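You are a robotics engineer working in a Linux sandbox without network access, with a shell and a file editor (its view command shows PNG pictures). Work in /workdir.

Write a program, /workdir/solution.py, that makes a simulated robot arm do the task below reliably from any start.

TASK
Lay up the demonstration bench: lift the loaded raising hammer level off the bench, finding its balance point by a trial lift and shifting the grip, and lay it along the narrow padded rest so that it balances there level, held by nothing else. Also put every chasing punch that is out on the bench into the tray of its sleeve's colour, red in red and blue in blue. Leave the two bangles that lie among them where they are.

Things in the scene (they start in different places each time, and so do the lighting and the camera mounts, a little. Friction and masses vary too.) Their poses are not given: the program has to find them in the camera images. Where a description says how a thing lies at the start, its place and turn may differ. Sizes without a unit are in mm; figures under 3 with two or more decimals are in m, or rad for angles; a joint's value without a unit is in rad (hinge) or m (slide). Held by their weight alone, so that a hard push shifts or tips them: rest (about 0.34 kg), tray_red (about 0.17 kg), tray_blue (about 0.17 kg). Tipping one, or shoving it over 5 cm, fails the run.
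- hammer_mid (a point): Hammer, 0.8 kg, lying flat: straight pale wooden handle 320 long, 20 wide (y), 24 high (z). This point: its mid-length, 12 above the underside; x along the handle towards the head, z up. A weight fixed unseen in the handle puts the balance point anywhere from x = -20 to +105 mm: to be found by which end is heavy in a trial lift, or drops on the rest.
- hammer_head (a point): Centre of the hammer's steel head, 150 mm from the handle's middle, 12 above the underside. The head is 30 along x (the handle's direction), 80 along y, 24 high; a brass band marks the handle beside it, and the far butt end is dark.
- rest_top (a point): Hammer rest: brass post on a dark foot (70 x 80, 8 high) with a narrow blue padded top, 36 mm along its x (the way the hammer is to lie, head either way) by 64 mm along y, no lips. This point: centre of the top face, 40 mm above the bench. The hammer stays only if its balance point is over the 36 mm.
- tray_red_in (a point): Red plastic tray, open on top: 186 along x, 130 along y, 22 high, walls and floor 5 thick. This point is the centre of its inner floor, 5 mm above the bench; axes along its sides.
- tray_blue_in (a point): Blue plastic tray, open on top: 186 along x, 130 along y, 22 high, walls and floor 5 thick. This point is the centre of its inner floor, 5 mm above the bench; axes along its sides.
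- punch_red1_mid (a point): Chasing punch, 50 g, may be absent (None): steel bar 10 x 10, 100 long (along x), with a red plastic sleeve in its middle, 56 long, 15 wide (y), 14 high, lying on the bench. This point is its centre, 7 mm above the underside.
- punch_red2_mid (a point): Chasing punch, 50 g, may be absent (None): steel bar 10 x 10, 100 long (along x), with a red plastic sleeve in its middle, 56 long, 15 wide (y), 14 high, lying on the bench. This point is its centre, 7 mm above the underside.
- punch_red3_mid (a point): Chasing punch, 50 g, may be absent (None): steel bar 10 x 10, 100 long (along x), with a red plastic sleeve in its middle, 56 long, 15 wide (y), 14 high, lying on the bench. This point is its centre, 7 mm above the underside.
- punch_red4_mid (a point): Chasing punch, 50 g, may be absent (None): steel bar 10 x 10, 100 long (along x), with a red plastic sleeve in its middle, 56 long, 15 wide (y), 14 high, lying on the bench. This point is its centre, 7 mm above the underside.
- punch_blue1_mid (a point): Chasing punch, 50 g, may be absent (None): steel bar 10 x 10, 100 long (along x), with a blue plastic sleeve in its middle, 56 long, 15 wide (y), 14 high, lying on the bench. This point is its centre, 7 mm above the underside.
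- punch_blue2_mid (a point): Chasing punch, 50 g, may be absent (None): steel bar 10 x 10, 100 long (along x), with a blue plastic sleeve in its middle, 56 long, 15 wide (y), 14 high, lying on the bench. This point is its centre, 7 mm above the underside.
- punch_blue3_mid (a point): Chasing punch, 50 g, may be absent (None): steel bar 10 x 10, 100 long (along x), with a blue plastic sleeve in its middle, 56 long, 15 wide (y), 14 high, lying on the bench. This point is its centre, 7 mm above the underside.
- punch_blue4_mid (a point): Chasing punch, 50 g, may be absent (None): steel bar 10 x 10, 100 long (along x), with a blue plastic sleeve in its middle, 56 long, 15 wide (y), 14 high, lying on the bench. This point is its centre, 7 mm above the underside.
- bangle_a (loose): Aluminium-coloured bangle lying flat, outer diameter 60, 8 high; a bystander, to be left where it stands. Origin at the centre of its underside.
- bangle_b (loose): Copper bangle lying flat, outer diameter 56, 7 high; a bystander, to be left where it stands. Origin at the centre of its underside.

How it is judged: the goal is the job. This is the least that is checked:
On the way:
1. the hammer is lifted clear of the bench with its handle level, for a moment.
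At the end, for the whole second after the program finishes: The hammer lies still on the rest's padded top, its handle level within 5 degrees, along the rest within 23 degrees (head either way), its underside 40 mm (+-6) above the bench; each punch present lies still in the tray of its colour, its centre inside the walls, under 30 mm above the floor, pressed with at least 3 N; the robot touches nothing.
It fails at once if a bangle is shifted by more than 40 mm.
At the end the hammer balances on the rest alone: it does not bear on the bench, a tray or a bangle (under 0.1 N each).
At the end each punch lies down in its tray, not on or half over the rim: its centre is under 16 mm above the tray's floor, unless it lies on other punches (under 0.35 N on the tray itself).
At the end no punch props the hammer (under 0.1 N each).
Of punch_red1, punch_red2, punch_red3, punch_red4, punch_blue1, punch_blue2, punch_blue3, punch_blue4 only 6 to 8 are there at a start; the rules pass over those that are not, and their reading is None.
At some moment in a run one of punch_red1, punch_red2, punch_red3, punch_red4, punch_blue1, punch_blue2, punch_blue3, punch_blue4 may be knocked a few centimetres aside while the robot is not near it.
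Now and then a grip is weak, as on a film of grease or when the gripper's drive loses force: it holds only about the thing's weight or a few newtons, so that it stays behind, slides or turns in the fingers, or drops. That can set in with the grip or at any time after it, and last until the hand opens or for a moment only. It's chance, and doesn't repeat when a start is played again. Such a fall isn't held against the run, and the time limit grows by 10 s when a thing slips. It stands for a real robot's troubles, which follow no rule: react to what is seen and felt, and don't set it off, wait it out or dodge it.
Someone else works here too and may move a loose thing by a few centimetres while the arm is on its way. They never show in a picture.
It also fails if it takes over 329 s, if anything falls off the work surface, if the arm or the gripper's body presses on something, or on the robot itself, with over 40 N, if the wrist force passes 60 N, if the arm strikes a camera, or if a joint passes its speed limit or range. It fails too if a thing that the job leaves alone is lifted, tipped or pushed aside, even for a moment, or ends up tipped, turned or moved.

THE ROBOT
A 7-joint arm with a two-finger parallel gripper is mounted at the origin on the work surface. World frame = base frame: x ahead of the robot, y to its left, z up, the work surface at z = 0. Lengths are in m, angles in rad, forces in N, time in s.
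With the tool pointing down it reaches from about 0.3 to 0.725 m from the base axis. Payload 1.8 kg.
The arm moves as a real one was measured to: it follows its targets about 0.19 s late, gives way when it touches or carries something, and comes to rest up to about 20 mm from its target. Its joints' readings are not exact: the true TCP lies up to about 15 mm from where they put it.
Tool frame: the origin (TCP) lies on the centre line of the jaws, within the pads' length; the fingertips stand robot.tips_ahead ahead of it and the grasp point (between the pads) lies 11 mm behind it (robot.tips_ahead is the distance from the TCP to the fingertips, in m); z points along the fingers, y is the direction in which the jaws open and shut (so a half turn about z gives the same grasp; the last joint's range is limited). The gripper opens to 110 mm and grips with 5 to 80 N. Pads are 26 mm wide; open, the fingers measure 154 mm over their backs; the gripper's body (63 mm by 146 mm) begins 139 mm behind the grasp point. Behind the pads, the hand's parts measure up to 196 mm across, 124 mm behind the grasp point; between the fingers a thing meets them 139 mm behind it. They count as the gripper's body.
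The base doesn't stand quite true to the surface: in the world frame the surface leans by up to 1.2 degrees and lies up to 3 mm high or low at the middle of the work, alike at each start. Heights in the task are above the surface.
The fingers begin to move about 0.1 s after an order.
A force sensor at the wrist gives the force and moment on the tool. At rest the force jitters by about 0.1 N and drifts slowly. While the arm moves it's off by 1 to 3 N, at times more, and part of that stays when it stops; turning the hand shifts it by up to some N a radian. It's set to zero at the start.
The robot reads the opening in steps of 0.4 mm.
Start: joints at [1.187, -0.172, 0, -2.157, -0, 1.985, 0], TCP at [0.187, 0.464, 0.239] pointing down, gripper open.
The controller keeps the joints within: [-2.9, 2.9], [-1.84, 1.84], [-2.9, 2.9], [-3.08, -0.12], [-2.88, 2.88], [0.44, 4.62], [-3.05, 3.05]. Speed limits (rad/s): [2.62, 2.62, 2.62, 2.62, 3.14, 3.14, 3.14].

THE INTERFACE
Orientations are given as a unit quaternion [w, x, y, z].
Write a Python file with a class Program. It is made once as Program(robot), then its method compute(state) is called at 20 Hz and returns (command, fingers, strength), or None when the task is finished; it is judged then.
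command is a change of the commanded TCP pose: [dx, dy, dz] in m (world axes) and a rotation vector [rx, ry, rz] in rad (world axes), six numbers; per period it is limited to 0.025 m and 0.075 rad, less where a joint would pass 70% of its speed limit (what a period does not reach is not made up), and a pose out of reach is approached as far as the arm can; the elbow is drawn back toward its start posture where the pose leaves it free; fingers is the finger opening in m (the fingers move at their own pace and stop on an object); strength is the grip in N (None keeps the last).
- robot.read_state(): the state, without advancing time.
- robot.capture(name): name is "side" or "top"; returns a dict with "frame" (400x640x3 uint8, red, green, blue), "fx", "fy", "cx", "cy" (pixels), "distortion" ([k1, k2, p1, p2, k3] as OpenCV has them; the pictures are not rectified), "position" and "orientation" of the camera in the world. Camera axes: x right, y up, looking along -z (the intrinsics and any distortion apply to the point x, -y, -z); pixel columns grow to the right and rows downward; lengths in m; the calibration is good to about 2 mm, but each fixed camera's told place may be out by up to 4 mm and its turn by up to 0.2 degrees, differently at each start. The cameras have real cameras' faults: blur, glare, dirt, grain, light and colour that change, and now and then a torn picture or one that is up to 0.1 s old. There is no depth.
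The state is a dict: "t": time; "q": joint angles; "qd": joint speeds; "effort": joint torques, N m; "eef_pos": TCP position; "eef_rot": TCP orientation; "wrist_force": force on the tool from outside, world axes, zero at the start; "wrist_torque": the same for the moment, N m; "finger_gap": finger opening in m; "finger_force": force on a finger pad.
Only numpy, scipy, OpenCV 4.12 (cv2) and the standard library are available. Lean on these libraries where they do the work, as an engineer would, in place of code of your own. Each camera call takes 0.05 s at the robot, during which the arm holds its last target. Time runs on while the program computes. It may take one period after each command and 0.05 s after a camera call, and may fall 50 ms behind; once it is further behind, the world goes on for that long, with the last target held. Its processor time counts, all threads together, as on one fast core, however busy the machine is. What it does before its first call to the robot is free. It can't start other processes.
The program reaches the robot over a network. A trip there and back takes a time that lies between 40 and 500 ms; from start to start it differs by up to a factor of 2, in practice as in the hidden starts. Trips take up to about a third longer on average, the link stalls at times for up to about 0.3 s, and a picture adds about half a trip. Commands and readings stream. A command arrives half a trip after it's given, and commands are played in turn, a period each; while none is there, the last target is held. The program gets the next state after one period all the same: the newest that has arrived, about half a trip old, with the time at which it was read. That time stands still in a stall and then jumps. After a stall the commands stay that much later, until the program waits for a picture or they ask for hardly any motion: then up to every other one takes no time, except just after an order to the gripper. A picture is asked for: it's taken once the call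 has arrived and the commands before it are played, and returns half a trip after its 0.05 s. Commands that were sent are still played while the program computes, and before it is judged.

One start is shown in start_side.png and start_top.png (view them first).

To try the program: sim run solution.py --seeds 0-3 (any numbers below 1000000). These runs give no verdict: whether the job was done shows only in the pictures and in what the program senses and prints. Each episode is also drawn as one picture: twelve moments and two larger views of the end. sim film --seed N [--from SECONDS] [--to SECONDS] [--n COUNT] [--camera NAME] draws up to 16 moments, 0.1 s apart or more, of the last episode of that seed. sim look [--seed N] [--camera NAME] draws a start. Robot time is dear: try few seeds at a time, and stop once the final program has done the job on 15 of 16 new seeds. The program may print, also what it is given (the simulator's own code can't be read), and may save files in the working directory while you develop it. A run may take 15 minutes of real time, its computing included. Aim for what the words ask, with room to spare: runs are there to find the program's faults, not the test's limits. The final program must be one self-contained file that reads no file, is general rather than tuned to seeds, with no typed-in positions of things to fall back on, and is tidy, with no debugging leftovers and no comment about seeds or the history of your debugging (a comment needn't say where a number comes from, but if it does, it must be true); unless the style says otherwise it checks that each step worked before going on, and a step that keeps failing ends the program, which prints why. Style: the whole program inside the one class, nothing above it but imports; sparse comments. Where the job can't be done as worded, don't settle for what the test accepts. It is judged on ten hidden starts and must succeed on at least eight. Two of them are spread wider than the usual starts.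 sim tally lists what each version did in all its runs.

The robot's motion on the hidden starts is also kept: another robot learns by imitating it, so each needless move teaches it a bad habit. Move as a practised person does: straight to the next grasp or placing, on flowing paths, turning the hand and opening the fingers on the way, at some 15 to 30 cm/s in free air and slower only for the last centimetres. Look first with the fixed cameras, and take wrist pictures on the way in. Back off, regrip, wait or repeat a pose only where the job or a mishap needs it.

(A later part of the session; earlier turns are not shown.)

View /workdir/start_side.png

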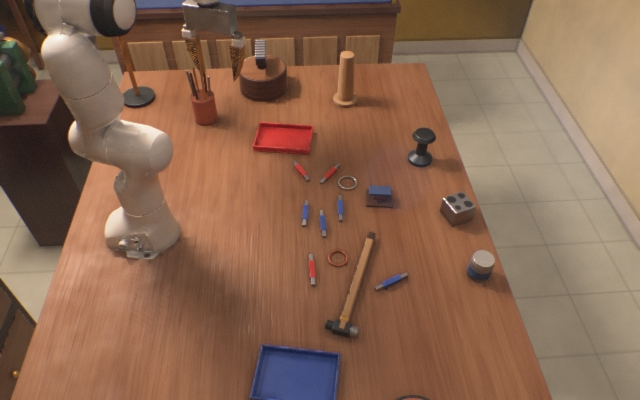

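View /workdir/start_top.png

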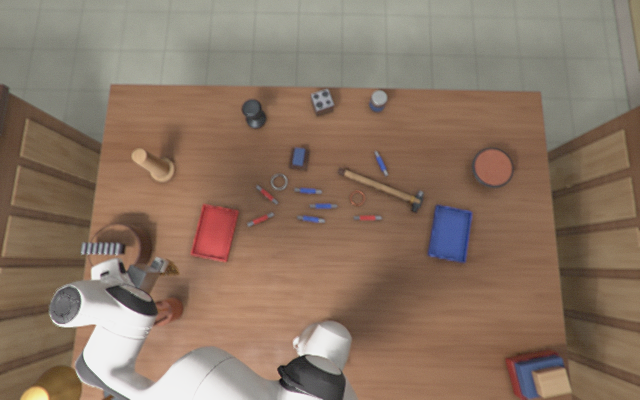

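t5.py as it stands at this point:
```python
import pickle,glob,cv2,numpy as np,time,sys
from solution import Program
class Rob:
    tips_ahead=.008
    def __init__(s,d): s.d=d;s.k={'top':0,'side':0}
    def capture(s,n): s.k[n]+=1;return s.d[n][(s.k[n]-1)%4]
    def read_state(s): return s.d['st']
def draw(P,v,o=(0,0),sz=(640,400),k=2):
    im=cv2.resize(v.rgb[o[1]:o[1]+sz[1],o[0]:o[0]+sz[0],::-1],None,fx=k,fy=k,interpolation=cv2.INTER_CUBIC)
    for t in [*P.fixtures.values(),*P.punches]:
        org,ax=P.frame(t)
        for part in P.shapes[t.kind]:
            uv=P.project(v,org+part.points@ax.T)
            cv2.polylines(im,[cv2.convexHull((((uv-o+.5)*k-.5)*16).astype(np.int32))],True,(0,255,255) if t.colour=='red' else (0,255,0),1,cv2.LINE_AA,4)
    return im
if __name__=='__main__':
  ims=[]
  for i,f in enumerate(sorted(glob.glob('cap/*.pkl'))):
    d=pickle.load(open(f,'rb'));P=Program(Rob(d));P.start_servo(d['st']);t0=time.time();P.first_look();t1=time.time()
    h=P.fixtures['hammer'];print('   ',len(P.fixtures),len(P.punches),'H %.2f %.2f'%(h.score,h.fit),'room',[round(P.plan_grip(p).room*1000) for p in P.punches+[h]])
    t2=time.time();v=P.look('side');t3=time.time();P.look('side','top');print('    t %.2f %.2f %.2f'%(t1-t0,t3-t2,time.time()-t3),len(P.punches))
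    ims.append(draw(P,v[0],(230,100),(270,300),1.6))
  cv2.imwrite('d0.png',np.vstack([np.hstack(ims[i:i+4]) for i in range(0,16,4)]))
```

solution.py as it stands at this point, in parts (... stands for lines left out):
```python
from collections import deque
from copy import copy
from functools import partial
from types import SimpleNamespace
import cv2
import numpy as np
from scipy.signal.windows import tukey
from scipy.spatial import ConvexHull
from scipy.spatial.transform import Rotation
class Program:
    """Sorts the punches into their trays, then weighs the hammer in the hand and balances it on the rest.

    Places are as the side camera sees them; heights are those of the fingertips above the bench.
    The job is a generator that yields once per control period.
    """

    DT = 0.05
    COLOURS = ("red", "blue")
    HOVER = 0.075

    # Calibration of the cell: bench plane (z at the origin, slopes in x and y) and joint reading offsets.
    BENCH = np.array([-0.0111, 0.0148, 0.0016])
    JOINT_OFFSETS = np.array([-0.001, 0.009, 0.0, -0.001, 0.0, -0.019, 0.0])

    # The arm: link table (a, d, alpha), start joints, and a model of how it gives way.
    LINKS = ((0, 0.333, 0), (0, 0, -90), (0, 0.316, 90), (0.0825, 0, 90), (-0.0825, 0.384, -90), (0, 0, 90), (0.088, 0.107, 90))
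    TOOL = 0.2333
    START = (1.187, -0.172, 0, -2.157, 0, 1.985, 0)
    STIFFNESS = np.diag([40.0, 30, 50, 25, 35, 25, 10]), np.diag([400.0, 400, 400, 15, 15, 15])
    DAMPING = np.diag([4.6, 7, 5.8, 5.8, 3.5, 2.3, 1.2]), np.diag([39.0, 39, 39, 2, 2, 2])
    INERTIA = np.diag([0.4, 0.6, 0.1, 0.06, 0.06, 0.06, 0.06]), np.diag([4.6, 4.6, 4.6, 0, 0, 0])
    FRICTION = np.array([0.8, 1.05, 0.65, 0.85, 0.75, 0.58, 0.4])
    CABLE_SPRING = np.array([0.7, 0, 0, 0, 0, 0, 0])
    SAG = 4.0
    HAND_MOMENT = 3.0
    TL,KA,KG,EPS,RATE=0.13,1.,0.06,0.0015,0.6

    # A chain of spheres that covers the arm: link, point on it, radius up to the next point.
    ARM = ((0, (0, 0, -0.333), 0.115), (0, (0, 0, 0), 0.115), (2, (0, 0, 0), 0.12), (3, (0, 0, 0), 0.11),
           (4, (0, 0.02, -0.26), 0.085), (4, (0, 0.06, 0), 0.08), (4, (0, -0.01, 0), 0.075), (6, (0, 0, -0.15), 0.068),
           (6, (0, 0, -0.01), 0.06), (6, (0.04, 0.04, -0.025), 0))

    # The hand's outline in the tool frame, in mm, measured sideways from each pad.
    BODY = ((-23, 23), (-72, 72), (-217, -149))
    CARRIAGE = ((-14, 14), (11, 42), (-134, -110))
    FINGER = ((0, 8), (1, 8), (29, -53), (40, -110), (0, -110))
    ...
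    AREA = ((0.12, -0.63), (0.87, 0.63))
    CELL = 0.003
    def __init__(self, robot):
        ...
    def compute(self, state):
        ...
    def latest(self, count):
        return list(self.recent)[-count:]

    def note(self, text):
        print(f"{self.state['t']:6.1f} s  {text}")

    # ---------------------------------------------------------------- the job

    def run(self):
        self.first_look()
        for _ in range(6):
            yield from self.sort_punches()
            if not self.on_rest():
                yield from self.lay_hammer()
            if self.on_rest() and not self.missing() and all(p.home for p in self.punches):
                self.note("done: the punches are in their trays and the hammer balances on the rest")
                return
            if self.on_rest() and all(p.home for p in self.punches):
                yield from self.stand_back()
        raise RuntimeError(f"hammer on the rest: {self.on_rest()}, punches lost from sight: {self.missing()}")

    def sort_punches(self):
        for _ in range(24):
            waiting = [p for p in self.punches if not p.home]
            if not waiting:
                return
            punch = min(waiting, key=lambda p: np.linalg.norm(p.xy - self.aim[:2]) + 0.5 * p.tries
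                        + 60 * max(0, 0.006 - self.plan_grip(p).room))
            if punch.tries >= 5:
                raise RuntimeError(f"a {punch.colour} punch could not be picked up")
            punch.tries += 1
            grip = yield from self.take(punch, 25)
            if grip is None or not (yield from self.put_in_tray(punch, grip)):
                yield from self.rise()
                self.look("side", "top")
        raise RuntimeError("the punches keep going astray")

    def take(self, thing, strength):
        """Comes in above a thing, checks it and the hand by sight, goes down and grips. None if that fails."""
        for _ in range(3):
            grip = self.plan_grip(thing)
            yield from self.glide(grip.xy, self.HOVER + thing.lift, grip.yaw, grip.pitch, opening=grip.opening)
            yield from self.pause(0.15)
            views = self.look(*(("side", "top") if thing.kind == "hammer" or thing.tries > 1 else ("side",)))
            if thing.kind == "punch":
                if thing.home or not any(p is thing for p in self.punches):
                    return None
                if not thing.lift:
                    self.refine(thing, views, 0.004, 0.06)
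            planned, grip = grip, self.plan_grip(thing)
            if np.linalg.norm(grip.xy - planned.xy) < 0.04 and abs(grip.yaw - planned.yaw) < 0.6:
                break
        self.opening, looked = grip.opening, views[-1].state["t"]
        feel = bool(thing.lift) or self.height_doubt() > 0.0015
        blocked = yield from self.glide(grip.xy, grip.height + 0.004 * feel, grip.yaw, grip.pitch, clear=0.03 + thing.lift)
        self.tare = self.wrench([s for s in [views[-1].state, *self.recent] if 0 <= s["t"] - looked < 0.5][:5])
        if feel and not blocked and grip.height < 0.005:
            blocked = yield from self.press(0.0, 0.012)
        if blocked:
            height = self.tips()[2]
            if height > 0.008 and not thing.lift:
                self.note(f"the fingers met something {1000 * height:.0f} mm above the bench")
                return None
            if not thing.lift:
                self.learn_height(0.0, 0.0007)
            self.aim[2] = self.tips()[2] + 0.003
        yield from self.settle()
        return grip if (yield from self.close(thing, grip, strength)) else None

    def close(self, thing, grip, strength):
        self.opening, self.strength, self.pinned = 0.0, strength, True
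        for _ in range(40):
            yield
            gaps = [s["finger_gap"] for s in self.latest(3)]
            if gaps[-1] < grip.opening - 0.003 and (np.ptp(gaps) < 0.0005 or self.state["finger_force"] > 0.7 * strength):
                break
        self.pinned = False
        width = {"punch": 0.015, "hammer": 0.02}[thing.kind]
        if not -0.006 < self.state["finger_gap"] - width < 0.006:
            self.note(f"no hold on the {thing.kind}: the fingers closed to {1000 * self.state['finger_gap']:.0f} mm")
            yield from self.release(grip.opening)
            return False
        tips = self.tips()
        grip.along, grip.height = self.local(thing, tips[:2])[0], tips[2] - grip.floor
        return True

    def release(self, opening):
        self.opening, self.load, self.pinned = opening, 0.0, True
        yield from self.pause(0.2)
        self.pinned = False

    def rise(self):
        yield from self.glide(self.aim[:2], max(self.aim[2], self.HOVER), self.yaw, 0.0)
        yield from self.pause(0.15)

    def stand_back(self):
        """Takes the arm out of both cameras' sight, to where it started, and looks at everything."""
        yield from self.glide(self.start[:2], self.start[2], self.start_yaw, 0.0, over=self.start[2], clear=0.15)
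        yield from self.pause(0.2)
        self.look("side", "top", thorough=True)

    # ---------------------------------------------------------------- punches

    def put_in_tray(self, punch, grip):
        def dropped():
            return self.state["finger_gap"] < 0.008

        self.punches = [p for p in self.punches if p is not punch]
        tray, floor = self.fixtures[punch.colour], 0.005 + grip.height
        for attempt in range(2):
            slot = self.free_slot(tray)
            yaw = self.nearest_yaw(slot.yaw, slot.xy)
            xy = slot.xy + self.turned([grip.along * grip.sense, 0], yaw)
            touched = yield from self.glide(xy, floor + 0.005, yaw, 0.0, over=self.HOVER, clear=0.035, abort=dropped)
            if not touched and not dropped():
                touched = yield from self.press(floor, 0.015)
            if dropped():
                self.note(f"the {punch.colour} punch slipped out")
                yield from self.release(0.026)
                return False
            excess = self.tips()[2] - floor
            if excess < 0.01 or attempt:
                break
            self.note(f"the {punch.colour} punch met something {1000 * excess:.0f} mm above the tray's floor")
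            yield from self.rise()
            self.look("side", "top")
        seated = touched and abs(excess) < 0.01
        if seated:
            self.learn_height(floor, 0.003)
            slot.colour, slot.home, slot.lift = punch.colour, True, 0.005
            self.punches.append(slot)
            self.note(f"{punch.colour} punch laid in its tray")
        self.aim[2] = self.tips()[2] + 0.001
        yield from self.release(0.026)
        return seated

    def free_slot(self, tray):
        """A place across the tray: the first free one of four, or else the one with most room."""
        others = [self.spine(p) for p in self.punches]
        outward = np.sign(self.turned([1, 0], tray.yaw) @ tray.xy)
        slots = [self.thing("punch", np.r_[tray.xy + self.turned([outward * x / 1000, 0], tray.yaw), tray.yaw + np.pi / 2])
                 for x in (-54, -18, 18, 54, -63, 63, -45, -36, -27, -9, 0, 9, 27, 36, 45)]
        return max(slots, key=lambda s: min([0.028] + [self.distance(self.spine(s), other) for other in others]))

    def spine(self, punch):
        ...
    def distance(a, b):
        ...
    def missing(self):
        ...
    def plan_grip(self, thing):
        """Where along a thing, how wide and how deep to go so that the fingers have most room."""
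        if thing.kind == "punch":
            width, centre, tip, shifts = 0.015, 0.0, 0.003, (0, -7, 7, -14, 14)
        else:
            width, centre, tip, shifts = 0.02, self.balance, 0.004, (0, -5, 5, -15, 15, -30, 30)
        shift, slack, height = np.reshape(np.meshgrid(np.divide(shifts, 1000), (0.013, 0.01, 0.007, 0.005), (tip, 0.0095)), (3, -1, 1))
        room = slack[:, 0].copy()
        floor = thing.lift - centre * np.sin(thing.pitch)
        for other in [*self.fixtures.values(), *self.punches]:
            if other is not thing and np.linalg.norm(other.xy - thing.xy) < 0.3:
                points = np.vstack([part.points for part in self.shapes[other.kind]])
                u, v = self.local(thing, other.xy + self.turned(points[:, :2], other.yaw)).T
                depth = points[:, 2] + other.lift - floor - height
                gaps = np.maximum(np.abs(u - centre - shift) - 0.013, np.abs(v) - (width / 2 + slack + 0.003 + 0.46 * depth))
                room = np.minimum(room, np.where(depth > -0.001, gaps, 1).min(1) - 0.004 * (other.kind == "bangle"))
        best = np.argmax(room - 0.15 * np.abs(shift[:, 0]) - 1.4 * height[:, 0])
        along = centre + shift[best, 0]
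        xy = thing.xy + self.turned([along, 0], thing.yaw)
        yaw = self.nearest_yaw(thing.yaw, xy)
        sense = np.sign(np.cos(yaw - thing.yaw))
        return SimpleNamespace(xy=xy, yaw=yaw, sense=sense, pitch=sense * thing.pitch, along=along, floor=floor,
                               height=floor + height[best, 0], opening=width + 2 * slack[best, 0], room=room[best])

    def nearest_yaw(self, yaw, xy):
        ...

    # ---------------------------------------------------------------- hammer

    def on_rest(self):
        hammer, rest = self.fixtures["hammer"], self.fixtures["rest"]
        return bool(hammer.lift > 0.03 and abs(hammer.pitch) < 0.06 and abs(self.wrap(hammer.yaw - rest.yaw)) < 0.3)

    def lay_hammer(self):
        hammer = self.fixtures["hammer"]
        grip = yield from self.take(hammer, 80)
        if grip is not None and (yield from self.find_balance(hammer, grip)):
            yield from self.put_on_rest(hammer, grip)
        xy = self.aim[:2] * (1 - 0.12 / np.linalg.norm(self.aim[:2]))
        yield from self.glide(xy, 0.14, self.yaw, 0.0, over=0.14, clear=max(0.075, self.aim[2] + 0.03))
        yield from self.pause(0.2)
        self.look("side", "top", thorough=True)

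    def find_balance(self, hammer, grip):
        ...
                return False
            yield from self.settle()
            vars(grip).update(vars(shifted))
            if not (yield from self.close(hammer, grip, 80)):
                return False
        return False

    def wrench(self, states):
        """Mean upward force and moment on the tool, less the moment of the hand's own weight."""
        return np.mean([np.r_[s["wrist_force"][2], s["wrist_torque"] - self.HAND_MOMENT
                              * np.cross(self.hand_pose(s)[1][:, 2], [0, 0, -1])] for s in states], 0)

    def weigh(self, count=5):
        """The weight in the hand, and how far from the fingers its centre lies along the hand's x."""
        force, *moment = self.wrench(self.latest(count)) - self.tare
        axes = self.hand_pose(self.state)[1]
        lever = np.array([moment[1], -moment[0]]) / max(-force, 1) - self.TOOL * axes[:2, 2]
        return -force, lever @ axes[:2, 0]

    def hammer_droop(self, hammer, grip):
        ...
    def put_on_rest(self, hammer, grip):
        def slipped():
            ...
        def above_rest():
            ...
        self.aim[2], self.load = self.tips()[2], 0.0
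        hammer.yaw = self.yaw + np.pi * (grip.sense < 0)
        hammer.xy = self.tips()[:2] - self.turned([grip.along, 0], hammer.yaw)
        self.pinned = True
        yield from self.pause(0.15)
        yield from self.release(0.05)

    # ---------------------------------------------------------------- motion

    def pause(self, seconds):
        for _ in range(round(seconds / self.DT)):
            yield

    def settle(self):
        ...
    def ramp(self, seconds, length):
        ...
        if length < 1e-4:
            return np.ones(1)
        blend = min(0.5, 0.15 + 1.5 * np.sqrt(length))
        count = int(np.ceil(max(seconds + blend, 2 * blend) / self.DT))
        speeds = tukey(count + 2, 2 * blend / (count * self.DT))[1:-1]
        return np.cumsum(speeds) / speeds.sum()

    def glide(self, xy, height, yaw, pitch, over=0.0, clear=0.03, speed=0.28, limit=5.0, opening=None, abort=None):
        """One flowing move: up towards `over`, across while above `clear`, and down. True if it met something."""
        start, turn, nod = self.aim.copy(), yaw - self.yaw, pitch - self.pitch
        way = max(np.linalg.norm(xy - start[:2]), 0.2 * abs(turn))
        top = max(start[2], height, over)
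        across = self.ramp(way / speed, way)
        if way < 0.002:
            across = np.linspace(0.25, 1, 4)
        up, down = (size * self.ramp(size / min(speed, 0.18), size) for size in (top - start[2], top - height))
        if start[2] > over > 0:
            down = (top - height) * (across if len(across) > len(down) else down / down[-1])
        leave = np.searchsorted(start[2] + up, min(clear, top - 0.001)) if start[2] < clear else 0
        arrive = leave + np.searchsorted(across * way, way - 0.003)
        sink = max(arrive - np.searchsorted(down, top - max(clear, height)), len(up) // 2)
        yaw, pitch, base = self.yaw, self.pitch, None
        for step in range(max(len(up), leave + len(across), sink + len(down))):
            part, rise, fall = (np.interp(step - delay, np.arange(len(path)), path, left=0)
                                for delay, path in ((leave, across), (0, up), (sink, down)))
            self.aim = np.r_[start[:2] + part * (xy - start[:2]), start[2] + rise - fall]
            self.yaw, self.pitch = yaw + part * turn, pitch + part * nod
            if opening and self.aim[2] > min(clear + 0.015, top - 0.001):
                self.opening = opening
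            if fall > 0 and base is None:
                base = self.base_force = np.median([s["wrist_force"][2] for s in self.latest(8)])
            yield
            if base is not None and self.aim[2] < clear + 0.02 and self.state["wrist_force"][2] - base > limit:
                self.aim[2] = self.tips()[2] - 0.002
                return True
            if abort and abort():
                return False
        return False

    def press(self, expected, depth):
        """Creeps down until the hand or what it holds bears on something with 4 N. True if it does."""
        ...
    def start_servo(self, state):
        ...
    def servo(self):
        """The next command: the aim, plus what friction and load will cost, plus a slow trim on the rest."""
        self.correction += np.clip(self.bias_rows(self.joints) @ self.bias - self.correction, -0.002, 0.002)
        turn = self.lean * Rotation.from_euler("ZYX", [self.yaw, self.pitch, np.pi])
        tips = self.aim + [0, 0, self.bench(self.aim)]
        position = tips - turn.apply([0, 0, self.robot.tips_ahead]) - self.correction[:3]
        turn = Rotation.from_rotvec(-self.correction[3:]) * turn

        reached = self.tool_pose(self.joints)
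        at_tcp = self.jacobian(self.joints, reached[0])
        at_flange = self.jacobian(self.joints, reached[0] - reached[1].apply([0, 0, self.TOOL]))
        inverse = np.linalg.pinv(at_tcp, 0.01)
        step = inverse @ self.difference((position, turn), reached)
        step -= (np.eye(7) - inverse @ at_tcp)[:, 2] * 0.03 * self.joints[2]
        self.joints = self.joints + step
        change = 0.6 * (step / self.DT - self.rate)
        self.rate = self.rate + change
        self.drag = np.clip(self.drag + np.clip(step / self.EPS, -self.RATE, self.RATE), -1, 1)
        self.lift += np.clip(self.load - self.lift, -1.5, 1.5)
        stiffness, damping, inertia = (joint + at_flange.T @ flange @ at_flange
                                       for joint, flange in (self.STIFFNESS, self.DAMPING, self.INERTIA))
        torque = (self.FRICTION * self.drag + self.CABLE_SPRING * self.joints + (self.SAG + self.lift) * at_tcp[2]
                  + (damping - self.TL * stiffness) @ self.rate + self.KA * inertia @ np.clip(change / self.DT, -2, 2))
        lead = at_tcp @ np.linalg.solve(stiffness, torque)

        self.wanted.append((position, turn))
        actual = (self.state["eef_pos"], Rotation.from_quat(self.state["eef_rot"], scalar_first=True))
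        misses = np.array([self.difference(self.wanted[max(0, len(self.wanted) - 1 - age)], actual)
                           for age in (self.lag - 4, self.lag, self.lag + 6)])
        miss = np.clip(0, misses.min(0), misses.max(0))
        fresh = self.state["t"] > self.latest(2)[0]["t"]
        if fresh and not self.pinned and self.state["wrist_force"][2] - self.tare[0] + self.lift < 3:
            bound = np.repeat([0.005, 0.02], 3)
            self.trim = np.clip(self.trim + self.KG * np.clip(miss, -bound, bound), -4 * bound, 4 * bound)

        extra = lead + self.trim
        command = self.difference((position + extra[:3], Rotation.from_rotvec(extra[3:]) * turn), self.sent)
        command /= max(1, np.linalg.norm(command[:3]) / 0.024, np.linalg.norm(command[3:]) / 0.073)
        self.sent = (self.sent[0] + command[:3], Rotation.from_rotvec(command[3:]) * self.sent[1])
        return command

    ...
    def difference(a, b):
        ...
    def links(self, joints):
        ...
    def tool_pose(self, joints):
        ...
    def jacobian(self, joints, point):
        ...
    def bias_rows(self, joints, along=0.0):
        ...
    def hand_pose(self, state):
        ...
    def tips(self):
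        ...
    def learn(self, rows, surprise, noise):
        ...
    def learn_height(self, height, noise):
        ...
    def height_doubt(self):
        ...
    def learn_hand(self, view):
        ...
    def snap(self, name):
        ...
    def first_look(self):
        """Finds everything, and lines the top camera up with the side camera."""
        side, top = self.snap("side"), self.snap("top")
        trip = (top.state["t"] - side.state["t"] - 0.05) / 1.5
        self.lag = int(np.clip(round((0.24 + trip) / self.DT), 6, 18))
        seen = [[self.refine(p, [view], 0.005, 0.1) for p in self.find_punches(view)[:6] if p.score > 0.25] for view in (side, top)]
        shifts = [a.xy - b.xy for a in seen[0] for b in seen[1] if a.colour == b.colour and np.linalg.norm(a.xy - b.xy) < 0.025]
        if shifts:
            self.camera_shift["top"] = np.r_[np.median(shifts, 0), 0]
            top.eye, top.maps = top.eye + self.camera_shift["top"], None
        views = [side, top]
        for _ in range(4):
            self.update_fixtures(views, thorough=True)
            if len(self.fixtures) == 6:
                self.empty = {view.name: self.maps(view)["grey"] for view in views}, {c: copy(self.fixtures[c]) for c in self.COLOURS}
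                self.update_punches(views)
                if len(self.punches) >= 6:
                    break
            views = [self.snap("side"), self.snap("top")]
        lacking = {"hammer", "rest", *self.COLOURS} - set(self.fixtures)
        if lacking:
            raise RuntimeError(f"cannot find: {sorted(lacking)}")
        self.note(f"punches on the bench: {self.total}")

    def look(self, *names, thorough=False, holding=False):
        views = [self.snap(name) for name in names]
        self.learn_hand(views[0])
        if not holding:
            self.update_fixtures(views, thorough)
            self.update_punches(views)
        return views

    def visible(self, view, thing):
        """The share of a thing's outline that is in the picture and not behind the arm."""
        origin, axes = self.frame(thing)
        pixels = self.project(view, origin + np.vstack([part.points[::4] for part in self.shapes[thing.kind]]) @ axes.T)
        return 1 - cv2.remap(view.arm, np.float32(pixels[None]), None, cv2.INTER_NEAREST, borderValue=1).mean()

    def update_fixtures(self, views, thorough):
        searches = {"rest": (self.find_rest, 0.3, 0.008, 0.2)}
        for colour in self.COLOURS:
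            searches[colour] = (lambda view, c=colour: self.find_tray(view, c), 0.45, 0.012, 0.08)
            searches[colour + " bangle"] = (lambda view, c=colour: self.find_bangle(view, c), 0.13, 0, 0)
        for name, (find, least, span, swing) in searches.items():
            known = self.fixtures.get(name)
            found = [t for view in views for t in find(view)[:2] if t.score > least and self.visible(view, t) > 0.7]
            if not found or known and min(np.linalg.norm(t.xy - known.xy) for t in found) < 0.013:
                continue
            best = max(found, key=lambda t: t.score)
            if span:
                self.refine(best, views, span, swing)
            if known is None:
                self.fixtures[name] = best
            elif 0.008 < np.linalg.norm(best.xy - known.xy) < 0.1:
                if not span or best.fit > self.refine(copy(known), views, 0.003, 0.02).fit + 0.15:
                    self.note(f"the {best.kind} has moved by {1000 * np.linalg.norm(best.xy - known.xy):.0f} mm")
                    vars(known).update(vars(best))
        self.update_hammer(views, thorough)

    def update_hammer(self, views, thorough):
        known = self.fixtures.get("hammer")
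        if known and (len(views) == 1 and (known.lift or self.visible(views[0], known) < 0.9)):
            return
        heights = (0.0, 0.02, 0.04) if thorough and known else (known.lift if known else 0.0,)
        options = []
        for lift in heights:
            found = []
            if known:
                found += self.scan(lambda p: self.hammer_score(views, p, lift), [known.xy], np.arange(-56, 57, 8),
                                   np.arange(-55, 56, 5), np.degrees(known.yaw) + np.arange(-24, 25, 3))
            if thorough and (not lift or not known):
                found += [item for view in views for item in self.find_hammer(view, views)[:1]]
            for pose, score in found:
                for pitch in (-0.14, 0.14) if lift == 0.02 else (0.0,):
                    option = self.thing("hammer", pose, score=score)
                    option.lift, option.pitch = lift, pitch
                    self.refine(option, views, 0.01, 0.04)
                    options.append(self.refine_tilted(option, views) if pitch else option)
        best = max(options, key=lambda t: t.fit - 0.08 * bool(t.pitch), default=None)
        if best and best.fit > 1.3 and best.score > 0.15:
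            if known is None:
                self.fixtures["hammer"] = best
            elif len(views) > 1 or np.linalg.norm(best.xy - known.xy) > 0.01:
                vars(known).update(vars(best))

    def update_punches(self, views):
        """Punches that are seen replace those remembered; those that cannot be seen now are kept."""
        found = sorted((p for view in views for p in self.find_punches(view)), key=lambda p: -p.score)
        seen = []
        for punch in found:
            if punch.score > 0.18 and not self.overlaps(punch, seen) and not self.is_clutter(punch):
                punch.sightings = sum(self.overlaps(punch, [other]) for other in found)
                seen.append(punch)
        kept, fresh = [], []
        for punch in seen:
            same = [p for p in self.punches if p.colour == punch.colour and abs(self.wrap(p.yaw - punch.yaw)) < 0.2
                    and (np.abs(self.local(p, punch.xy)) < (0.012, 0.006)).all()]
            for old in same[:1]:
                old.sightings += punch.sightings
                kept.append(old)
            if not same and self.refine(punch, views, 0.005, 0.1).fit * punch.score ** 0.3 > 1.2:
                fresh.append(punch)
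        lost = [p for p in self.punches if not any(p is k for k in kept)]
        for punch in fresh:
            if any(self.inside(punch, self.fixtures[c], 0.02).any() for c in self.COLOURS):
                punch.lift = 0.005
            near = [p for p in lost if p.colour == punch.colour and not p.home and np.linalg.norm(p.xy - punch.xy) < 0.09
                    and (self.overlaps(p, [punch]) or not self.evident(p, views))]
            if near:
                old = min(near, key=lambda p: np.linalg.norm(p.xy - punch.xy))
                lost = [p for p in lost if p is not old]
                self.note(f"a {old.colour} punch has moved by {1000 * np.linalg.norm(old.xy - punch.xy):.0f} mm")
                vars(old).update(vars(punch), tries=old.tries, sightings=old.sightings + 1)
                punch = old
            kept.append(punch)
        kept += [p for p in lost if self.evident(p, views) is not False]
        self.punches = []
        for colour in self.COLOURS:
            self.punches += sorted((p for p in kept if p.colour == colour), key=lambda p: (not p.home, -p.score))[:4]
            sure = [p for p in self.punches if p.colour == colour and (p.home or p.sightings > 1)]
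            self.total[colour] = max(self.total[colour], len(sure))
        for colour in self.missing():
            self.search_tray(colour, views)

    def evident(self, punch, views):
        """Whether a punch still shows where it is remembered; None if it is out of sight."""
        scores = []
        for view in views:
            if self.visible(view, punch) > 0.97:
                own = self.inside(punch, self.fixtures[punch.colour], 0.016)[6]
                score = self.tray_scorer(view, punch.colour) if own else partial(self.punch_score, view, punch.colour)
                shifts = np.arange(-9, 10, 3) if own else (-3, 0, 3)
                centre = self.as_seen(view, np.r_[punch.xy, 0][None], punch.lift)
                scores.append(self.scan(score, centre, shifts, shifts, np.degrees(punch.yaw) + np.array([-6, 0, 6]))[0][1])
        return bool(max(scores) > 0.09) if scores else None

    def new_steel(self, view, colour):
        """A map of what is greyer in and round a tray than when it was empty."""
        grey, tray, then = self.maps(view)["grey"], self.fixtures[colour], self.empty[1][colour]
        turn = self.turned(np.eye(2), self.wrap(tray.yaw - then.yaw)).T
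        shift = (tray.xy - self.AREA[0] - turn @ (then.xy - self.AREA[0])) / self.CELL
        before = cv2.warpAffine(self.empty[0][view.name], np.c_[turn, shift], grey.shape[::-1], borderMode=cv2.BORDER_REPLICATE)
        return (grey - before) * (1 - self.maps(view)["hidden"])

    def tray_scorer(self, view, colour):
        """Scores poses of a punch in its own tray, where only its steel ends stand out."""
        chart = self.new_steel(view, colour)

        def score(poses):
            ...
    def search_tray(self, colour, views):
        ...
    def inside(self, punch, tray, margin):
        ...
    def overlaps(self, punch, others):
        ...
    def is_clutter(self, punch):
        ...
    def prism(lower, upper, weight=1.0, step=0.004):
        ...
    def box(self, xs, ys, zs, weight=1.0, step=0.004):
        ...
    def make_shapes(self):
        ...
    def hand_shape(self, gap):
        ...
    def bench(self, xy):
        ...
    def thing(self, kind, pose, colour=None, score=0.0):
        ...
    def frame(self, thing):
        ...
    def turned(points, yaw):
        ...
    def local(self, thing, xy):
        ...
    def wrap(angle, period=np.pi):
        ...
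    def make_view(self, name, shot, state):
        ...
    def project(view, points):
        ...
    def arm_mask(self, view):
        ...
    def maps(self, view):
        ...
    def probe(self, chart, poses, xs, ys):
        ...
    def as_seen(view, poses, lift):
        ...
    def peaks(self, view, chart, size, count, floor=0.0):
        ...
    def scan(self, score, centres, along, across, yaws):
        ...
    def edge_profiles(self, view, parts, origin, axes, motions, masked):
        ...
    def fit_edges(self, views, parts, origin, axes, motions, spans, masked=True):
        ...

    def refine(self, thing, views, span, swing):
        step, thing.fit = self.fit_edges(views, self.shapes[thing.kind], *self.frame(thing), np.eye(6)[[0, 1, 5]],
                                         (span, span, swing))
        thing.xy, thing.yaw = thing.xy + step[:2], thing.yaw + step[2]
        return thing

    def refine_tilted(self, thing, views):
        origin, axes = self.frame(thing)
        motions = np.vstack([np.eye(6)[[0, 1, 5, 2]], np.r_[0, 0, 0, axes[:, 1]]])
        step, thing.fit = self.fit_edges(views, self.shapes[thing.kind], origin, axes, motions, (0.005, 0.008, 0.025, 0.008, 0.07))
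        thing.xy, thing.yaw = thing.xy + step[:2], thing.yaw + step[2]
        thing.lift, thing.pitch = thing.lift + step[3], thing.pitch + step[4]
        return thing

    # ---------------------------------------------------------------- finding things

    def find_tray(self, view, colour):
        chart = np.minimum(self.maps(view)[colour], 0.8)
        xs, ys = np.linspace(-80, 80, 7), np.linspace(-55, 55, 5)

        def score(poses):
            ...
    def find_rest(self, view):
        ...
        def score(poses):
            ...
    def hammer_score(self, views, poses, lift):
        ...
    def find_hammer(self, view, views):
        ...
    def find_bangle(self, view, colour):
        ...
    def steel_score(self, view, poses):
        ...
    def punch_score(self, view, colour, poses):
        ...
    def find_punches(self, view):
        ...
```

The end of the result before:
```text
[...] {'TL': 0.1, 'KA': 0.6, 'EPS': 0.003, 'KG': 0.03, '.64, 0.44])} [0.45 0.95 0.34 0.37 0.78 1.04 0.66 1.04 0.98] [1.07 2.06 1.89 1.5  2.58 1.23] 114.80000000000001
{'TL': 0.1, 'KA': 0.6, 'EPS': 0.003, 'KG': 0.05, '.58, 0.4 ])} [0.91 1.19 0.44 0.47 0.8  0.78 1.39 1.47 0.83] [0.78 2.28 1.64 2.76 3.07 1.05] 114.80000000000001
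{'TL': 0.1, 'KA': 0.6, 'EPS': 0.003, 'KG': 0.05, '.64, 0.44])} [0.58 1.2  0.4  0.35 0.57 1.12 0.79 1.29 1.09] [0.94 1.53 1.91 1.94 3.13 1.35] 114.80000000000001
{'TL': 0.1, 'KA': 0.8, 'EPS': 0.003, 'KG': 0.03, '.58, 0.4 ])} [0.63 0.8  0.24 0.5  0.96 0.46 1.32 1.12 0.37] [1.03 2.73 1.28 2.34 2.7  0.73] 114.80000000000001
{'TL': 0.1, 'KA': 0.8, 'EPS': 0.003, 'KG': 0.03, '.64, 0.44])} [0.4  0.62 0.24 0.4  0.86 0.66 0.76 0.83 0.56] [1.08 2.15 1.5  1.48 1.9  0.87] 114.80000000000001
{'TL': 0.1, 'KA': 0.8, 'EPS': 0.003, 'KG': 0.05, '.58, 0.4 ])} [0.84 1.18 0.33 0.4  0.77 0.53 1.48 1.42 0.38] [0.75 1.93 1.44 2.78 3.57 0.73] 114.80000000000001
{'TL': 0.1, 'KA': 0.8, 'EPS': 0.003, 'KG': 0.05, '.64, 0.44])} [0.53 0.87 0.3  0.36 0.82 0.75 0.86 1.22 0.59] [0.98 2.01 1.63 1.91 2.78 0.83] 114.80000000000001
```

```bash
cd /workdir; cat > ed.py <<'E'
s=open('solution.py').read()
def rep(a,b):
    global s
    assert s.count(a)>=1,a
    s=s.replace(a,b)
def between(a,b,new):
    global s
    i=s.index(a);j=s.index(b,i);s=s[:i]+new+s[j:]
def save(): open('solution.py','w').write(s)
E
python3 - <<'E'
exec(open('ed.py').read())
rep("    TL,KA,KG,EPS,RATE=0.13,1.,0.06,0.0015,0.6\n","")
rep("step / self.EPS, -self.RATE, self.RATE","step / 0.003, -0.5, 0.5")
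rep("self.TL *","0.085 *");rep("self.KA *","0.8 *");rep("self.KG *","0.035 *")
rep("[0.8, 1.05, 0.65, 0.85, 0.75, 0.58, 0.4]","[0.85, 1.1, 0.68, 0.88, 0.78, 0.6, 0.4]")
rep("round((0.24 + trip) / self.DT), 6, 18","round((0.2 + trip) / self.DT), 5, 18")
between("    def run(self):","    def close(",'''    def run(self):
        self.first_look()
        hammer, searches = self.fixtures["hammer"], 0
        for _ in range(40):
            waiting = self.waiting()
            if waiting:
                yield from self.sort_punch(min(waiting, key=self.effort))
            elif self.missing() and searches < 1 + 2 * self.on_rest():
                searches += 1
                yield from self.stand_back()
            elif not self.on_rest():
                if hammer.tries >= 7:
                    raise RuntimeError("the hammer could not be balanced on the rest")
                yield from self.lay_hammer(hammer)
            elif self.missing():
                raise RuntimeError(f"a {self.missing()[0]} punch cannot be found")
            elif not all(p.home for p in self.punches):
                raise RuntimeError("a punch could not be picked up")
            else:
                self.note("done: the punches are in their trays and the hammer balances on the rest")
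                return
        raise RuntimeError("things keep going astray")

    def take(self, thing, strength):
        """Comes in above a thing, checks it and the hand by sight, goes down and grips. None if that fails."""
        thing.tries += 1
        grip = self.plan_grip(thing)
        for _ in range(3):
            yield from self.glide(grip.xy, self.hover(), grip.yaw, grip.pitch, clear=self.hover() - 0.045, opening=grip.opening)
            yield from self.pause(0.15)
            views = self.look(*(("side", "top") if thing.kind == "hammer" or thing.tries > 1 else ("side",)))
            if thing.kind == "hammer" and self.waiting():
                return None
            if thing.kind == "punch":
                if thing.home or not any(p is thing for p in self.punches):
                    return None
                self.refine(thing, views, 0.004, 0.06)
            planned, grip = grip, self.plan_grip(thing)
            if np.linalg.norm(grip.xy - planned.xy) < 0.06 and abs(grip.yaw - planned.yaw) < 0.8:
                break
        self.opening, looked = grip.opening, views[-1].state["t"]
        feel = thing.kind == "punch" and grip.height - grip.floor < 0.005 and (thing.lift > 0 or self.height_doubt() > 0.0015)
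        blocked = yield from self.glide(grip.xy, grip.height + 0.003 * feel, grip.yaw, grip.pitch, clear=0.04 + grip.floor)
        self.tare = self.wrench([s for s in [views[-1].state, *self.recent] if s["t"] >= looked][:5])
        if feel and not blocked:
            blocked = yield from self.press(grip.floor, 0.012)
        if blocked:
            height = self.tips()[2]
            if height > 0.008 and not thing.lift:
                self.note(f"the fingers met something {1000 * height:.0f} mm above the bench")
                return None
            if not thing.lift:
                self.learn_height(0.0, 0.0007)
            self.aim[2] = self.tips()[2] + 0.003
        yield from self.settle()
        return grip if (yield from self.close(thing, grip, strength)) else None

''')
rep('''        if not -0.006 < self.state["finger_gap"] - width < 0.006:''','''        if not -0.007 < self.state["finger_gap"] - width < 0.006:''')
rep("    HOVER = 0.075\n","")
between("    def rise(self","    def stand_back",'''    def hover(self):
        """A height that clears everything on the bench."""
        hammer = self.fixtures["hammer"]
        return 0.075 + hammer.lift + 0.16 * abs(hammer.pitch)

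    def rise_and_look(self, **options):
        yield from self.glide(self.aim[:2], max(self.aim[2], self.hover()), self.yaw, 0.0)
        yield from self.pause(0.15)
        self.look("side", "top", **options)

''')
between("    def put_in_tray","            if not touched and not dropped",'''    def waiting(self):
        return [p for p in self.punches if not p.home and p.tries < 5]

    def effort(self, punch):
        """Near punches come first; hemmed-in, doubtful and troublesome ones come last."""
        return (np.linalg.norm(punch.xy - self.aim[:2]) + 60 * max(0, 0.006 - self.plan_grip(punch).room)
                + 0.3 * max(0, punch.tries - 1) + (punch.sightings < 2))

    def sort_punch(self, punch):
        grip = yield from self.take(punch, 25)
        if grip and not (yield from self.put_in_tray(punch, grip)):
            yield from self.rise_and_look()

    def put_in_tray(self, punch, grip):
        def dropped():
            return self.state["finger_gap"] < 0.005

        self.total[punch.colour] = max(self.total[punch.colour], sum(p.colour == punch.colour and p.sightings > 1 for p in self.punches))
        self.punches = [p for p in self.punches if p is not punch]
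        tray, floor = self.fixtures[punch.colour], 0.005 + grip.height
        tried = []
        for attempt in range(2):
            slot = self.free_slot(tray, tried)
            yaw = self.nearest_yaw(slot.yaw, slot.xy)
            xy = slot.xy + self.turned([grip.along * grip.sense, 0], yaw)
            touched = yield from self.glide(xy, floor + 0.004, yaw, 0.0, over=self.hover(), clear=self.hover() - 0.04, abort=dropped)
''')
rep('''        self.total[punch.colour] = max(self.total[punch.colour], sum(p.colour == punch.colour and p.sightings > 1 for p in self.punches))
''','')
rep('''                yield from self.release(0.026)
                return False''','''                self.opening = 0.026
                return False''')
rep('''            yield from self.rise()
            self.look("side", "top")
        seated''','''            tried.append(slot)
            yield from self.rise_and_look(holding=True)
        seated''')
rep("def free_slot(self, tray):","def free_slot(self, tray, tried):")
rep("others = [self.spine(p) for p in self.punches]","others = [self.spine(p) for p in self.punches + tried]")
rep("(0, -7, 7, -14, 14)","(0, -7, 7, -14, 14, -23, 23, -32, 32)")
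rep("(0.013, 0.01, 0.007, 0.005)","(0.013, 0.01, 0.007, 0.005, 0.003)")
between("    def lay_hammer","    def wrench(",'''    def lay_hammer(self, hammer):
        grip = yield from self.take(hammer, 80)
        if grip and (yield from self.find_balance(hammer, grip)):
            yield from self.put_on_rest(hammer, grip)
            xy = self.aim[:2] * (1 - 0.1 / np.linalg.norm(self.aim[:2]))
            yield from self.glide(xy, 0.14, self.yaw, 0.0, clear=max(0.075, self.aim[2] + 0.03))
            yield from self.pause(0.15)
            self.look("side", "top", thorough=True)
        elif hammer.tries % 3 == 0:
            yield from self.stand_back()

    def find_balance(self, hammer, grip):
        """Lifts the hammer a little and shifts the grip until it hangs level from its balance point."""
        def lost():
            return self.state["finger_gap"] < 0.008

        for trial in range(5):
            down = self.aim[2]
            self.load = self.HAMMER_WEIGHT
            yield from self.glide(self.aim[:2], down + 0.025, self.yaw, 0.0, speed=0.08)
            yield from self.pause(0.2)
            if not lost():
                droop = self.hammer_droop(self.snap("side"), grip)
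                yield from self.pause(0.2)
            if lost():
                self.note("the hammer slipped out")
                self.opening, self.load = grip.opening, 0.0
                return False
            weight, offset = self.weigh(grip)
            level = weight > 0.65 * self.HAMMER_WEIGHT and abs(droop) < 0.06
            self.note(f"trial lift: {weight:.1f} N, {1000 * offset:+.0f} mm from the grip, drooping {np.degrees(droop):+.0f} degrees")
            if level:
                self.balance = float(np.clip(grip.along + offset, -0.03, 0.112))
            elif abs(droop) >= 0.06 and weight > 0.4 * self.HAMMER_WEIGHT:
                share = min(weight / self.HAMMER_WEIGHT, 0.95)
                self.balance = float(np.clip(share * (grip.along + offset) + (1 - share) * 0.163 * np.sign(droop), -0.02, 0.105))
            shifted = self.plan_grip(hammer)
            if level and (abs(shifted.along - grip.along) < 0.009 or hammer.lift or trial > 2):
                grip.offset, grip.weight = offset, weight
                return True
            yield from self.glide(self.aim[:2], down, self.yaw, grip.pitch, speed=0.06, limit=20)
            yield from self.release(shifted.opening)
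            if not level or (yield from self.glide(shifted.xy, shifted.height, self.yaw, 0.0, over=0.014, clear=0.01)):
                return False
            yield from self.settle()
            vars(grip).update(vars(shifted))
            if not (yield from self.close(hammer, grip, 80)):
                return False
        return False

''')
rep('''    COLOURS = ("red", "blue")
''','''    COLOURS = ("red", "blue")
    HAMMER_WEIGHT = 7.8
''')
rep('''        self.opening, self.load, self.pinned = opening, 0.0, True
        yield from self.pause(0.2)
''','''        """Lets the support take the weight, then opens the fingers."""
        self.load, self.pinned = 0.0, True
        yield from self.pause(0.2 * (self.lift > 0))
        self.opening = opening
        yield from self.pause(0.2)
''')
between("    def weigh(","    # ---------------------------------------------------------------- motion",'''    def weigh(self, grip):
        """The weight in the hand, and how far towards the hammer's head its centre lies from the fingers."""
        force, *moment = self.wrench(self.latest(5)) - self.tare
        axes = self.hand_pose(self.state)[1]
        lever = np.array([moment[1], -moment[0]]) / max(-force, 1) - self.TOOL * axes[:2, 2]
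        return -force, grip.sense * lever @ axes[:2, 0]

    def hammer_droop(self, view, grip):
        """By sight, how far the hammer has turned head down in the fingers."""
        tcp, axes = self.hand_pose(view.state)
        axes = axes * [grip.sense, -grip.sense, -1]
        arm = -axes @ [grip.along, 0, self.robot.tips_ahead + grip.height]
        motions = np.array([np.r_[axes[:, 0], 0, 0, 0], np.r_[axes[:, 1], 0, 0, 0], np.r_[0, 0, 0, axes[:, 2]]])
        fits = []
        for droop in np.linspace(-0.24, 0.24, 7):
            turn = Rotation.from_rotvec(droop * axes[:, 1]).as_matrix()
            _, fit = self.fit_edges([view], self.shapes["hammer"], tcp + turn @ arm, turn @ axes, motions, (0.004, 0.003, 0.015))
            fits.append((fit + 0.1 * (abs(droop) < 0.01), droop))
        return max(fits)[1]

    def put_on_rest(self, hammer, grip):
        def slipped():
            return self.state["finger_gap"] < 0.008 or self.weigh(grip)[0] < 0.4 * grip.weight

        def above_rest():
            yaw = self.nearest_yaw(rest.yaw, rest.xy)
            return rest.xy - self.turned([grip.offset * grip.sense, 0], yaw), yaw

        rest, top = self.fixtures["rest"], 0.04 + grip.height
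        xy, yaw = above_rest()
        over = max(top + 0.03, self.aim[2])
        yield from self.glide(xy, top + 0.027, yaw, 0.0, over=over, clear=top + 0.012, speed=0.2, abort=slipped)
        yield from self.pause(0.15)
        resting = False
        if not slipped():
            droop = self.hammer_droop(self.look("side", holding=True)[0], grip)
            xy, yaw = above_rest()
            resting = yield from self.glide(xy, top + 0.004, yaw, -droop * grip.sense, clear=top + 0.015, speed=0.08)
            if not resting and self.state["finger_gap"] > 0.008:
                resting = yield from self.press(top, 0.012)
        if resting:
            self.note("hammer let down on the rest")
        else:
            self.note("the hammer slipped or missed the rest")
            if self.state["finger_gap"] > 0.008:
                yield from self.glide(self.aim[:2], grip.height, self.yaw, 0.0, clear=top, speed=0.04, limit=7)
        self.aim[2] = self.tips()[2]
        hammer.yaw = self.yaw + np.pi * (grip.sense < 0)
        hammer.xy = self.tips()[:2] - self.turned([grip.along, 0], hammer.yaw)
        yield from self.release(0.046)

''')
rep('''            self.aim = np.r_[start[:2] + part''','''            before, self.aim = self.aim, np.r_[start[:2] + part''')
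rep('''            if abort and abort():
                return False''','''            if abort and abort():
                stride = self.aim[:2] - before[:2]
                for share in np.linspace(0.85, 0.15, 6):
                    self.aim[:2] += share * stride
                    yield
                return False''')
rep("clear=0.03, speed=0.28","clear=0.03, speed=0.28")
rep('''        if start[2] > over > 0:
''','''        if start[2] > max(over, height) and way > 0.08 and height >= clear:
''')
rep("            down = (top - height) * (across if len(across) > len(down) else down / down[-1])\n","            down = (top - height) * across if len(across) > len(down) else down\n")
rep('''        if not holding:
            self.update_fixtures(views, thorough)
            self.update_punches(views)
        return views''','''        self.update_fixtures(views)
        if not holding:
            self.update_hammer(views, thorough)
            self.update_punches(views)
        return views''')
rep('''            self.update_fixtures(views, thorough=True)
''','''            self.update_fixtures(views)
            self.update_hammer(views, thorough=True)
''')
rep("def update_fixtures(self, views, thorough):","def update_fixtures(self, views):")
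between("        self.update_hammer(views, thorough)\n\n    def update_hammer","    def update_punches",'''
    def update_hammer(self, views, thorough):
        known = self.fixtures.get("hammer")
        if known and not thorough and (known.lift or len(views) == 1 and self.visible(views[0], known) < 0.9):
            return
        found = [item for view in views for item in self.find_hammer(view, views)[:1]] if thorough else []
        for lift in ((0.0, 0.02, 0.04) if thorough else (0.0,)) if known else ():
            found += self.scan(partial(self.hammer_score, views, lift=lift), [known.xy], np.arange(-56, 57, 8),
                               np.arange(-55, 56, 5), np.degrees(known.yaw) + np.arange(-24, 25, 3))
        options = []
        for pose, score in found:
            flat = self.thing("hammer", pose, score=score)
            stances = {self.stance(flat, self.balance + shift) for shift in (-0.04, 0, 0.04)} if thorough and known else set()
            for stance in stances | {(0.0, 0.0)}:
                option = copy(flat)
                option.lift, option.pitch = stance
                options.append(self.refine(option, views, 0.012, 0.04))
        best = max(options, key=lambda t: t.fit, default=None)
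        if best and best.fit > 1.3 and best.score > 0.1:
            if known is None:
                self.fixtures["hammer"] = best
            elif len(views) > 1 or np.linalg.norm(best.xy - known.xy) > 0.01:
                vars(known).update(vars(best), tries=known.tries)

    def stance(self, hammer, balance):
        """Lift and pitch with which the hammer would come to lie on the things under it."""
        props = [np.array([[-0.16, 0], [0.165, 0]])]
        for other in [*self.fixtures.values(), *self.punches]:
            if other.kind != "hammer":
                u, v, height = self.outline(other, hammer)
                props.append(np.c_[u, height][(np.abs(u) < 0.16) & (np.abs(v) < np.where(u > 0.138, 0.036, 0.007))])
        props = np.vstack(props)
        left, right = props[props[:, 0] < balance][:, None], props[props[:, 0] >= balance]
        slopes = (right[:, 1] - left[..., 1]) / (right[:, 0] - left[..., 0])
        lifts = left[..., 1] - slopes * left[..., 0]
        best = np.argmax(lifts + slopes * balance)
        return round(lifts.flat[best], 3), round(-np.arctan(slopes.flat[best]), 2)

    def outline(self, thing, origin):
        """A thing's edge points along and across another thing, and their heights."""
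        points = np.vstack([part.points for part in self.shapes[thing.kind]])
        u, v = self.local(origin, thing.xy + self.turned(points[:, :2], thing.yaw)).T
        return u, v, points[:, 2] + thing.lift

''')
between("                points = np.vstack([part.points for part in self.shapes[other.kind]])\n                u, v","                gaps =",'''                u, v, top = self.outline(other, thing)
                depth = top - floor - height
''')
between("    def refine_tilted","    # ---------------------------------------------------------------- finding things","")
between("        kept, fresh = [], []","    def new_steel",'''        kept, fresh = [], []
        for punch in seen:
            if not self.twin(punch, 0.003) and self.refine(punch, views, 0.005, 0.1).fit * punch.score ** 0.3 < 1.2:
                continue
            for old in self.twin(punch, 0.005):
                old.sightings += punch.sightings
                kept.append(old)
            if not self.twin(punch, 0.005):
                fresh.append(punch)
        unseen = [p for p in self.punches if not any(p is k for k in kept)]
        gone = [p for p in unseen if self.evident(p, views) is False]
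        for punch in fresh:
            punch.lift = 0.005 * any(self.inside(punch, self.fixtures[c], 0.003).any() for c in self.COLOURS)
            suspects = [p for p in unseen if p.colour == punch.colour and np.linalg.norm(p.xy - punch.xy) < 0.15
                        and (any(p is g for g in gone) or self.overlaps(p, [punch]) or self.evident(p, views) is None)]
            if suspects and not self.missing():
                old = min(suspects, key=lambda p: np.linalg.norm(p.xy - punch.xy) - 0.1 * any(p is g for g in gone))
                unseen = [p for p in unseen if p is not old]
                self.note(f"a {old.colour} punch has moved by {1000 * np.linalg.norm(old.xy - punch.xy):.0f} mm")
                vars(old).update(vars(punch), tries=old.tries, sightings=old.sightings + 1)
                punch = old
            kept.append(punch)
        doubted = [p for p in unseen if p.home and any(p is g for g in gone)]
        kept += [p for p in unseen if not any(p is g for g in gone)]
        self.punches = []
        for colour in self.COLOURS:
            self.punches += sorted((p for p in kept if p.colour == colour), key=lambda p: (not p.home, -p.sightings, -p.score))[:4]
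            sure = [p for p in self.punches if p.colour == colour and (p.home or p.sightings > 1)]
            self.total[colour] = max(self.total[colour], len(sure))
        for colour in self.missing():
            self.search_tray(colour, views)
        for punch in doubted:
            if len(views) == 1 and punch.colour in self.missing():
                self.punches.append(punch)

    def twin(self, punch, tolerance):
        """The remembered punch that lies as this one does, as a list of one or none."""
        return [p for p in self.punches if p.colour == punch.colour and abs(self.wrap(p.yaw - punch.yaw)) < 0.15
                and (np.abs(self.local(p, punch.xy)) < (2 * tolerance, tolerance)).all()][:1]

    def evident(self, punch, views):
        """Whether a punch still shows where it is remembered; None if that cannot be told."""
        scores = {}
        for view in views:
            if self.visible(view, punch) > 0.97:
                own = self.inside(punch, self.fixtures[punch.colour], 0.016)[6]
                score = self.tray_scorer(view, punch.colour) if own else partial(self.punch_score, view, punch.colour)
                shifts = np.arange(-9, 10, 3) if own else (-3, 0, 3)
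                centre = self.as_seen(view, np.r_[punch.xy, 0][None], 1.4 * punch.lift)
                scores[view.name] = self.scan(score, centre, shifts, shifts, np.degrees(punch.yaw) + np.array([-6, 0, 6]))[0][1]
        if not scores:
            return None
        return bool(max(scores.values()) > 0.09)

''')
save()
E
cat > t6.py <<'E'
import pickle,sys,numpy as np,cv2,glob
from t5 import *
for f in sys.argv[1:]:
  L,V,K,fin=pickle.load(open(f,'rb'));P=Program(Rob(None));P.camera_shift=V[2][4][2]
  P.empty={V[i][0]:P.maps(P.make_view(*V[i][:3]))['grey'] for i in(0,1)},{c:V[2][4][0][c] for c in P.COLOURS}
  for name,shot,st,bias,mem in V[2:]:
    P.fixtures,P.punches=mem[:2];P.bias=bias;v=P.make_view(name,shot,st);o=[]
    for p in P.punches:
        if p.home and P.visible(v,p)>.97:
            sh=np.arange(-9,10,3);o.append(p.colour[0]+'%.2f'%P.scan(P.tray_scorer(v,p.colour),P.as_seen(v,np.r_[p.xy,0][None],.007),sh,sh,np.degrees(p.yaw)+np.array([-6,0,6]))[0][1])
    if o: print('%.1f'%st['t'],name,*o)
E
python3 t6.py log/r218750101.pkl log/r218717632.pkl log/r218477468.pkl log/r218498491.pkl| awk 'NR%2' | head -60
```

```text
12.1 side b0.29
27.9 side b0.23 b0.21
34.2 top b0.48 b0.49
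46.9 side b0.20 b0.20 b0.23
62.7 side b0.20 b0.20 b0.21 b0.13
70.6 top r0.52 b0.47 b0.48 b0.49 b0.51 r0.43
74.1 top r0.53 r0.56 r0.42 b0.47 b0.48 b0.51 b0.50
76.8 top r0.51 r0.52 r0.56 b0.49 b0.48 b0.51 b0.52
79.0 top b0.47 b0.49 b0.50 b0.51
82.5 top r0.42 b0.47 b0.48 b0.49 b0.54
85.3 top b0.48 b0.48 b0.49 b0.51
87.5 top b0.48 b0.48 b0.49 b0.51
92.0 top b0.48 b0.49 b0.49 b0.51
94.2 top b0.46 b0.50 b0.49 b0.52
97.6 top b0.48 b0.48 b0.49 b0.52
100.1 top b0.47 b0.49 b0.50 b0.51
102.3 top b0.48 b0.49 b0.49 b0.51
106.7 top b0.47 b0.49 b0.49 b0.53
108.8 top b0.46 b0.48 b0.47 b0.52
113.2 top r0.52 r0.54 b0.47 b0.48 b0.49 b0.53
30.3 top b0.36 b0.32 b0.26
46.2 side r0.61 r0.52
61.5 side r0.61 r0.52 r0.53
66.0 side r0.61 r0.51 r0.53
71.0 side r0.61 r0.51 r0.53
75.5 side r0.62 r0.53 r0.59 b0.35 b0.29 b0.25 b0.23
79.3 top r0.60 r0.63 r0.60
20.0 side b0.53 b0.58
35.6 side r0.84 b0.51 b0.57 r0.83
52.0 side r0.78 r0.76 r0.78
67.0 side r0.76 r0.75 r0.76 r0.78 b0.51 b0.49 b0.47
75.3 top r0.60 r0.61 r0.56 r0.61
79.8 top r0.60 r0.61 r0.57 r0.60
85.0 top r0.60 r0.63 r0.57 r0.61
89.7 top r0.59 r0.62 r0.56 r0.60
96.8 side r0.78 r0.76 r0.75 r0.77 b0.54 b0.50 b0.48 b0.46
20.9 side b0.25
30.6 side r0.61 b0.28
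33.9 side b0.26
50.6 side b0.25 b0.40
69.1 side r0.03 r0.58 b0.39 b0.36 r0.59
74.1 top r0.36 r0.42 b0.40
76.1 top r0.36 r0.41 b0.48
80.5 top r0.36 r0.41
82.4 top r0.36 r0.41
86.5 top r0.36 r0.41
101.4 side r0.59 r0.01 b0.36 b0.33 r0.09
105.4 side r0.59 r0.13 b0.31 b0.17 r0.61
107.3 side r0.61 r0.59 r0.11 b0.30 b0.18
111.4 side r0.61 r0.59 r0.12 b0.30 b0.16
```

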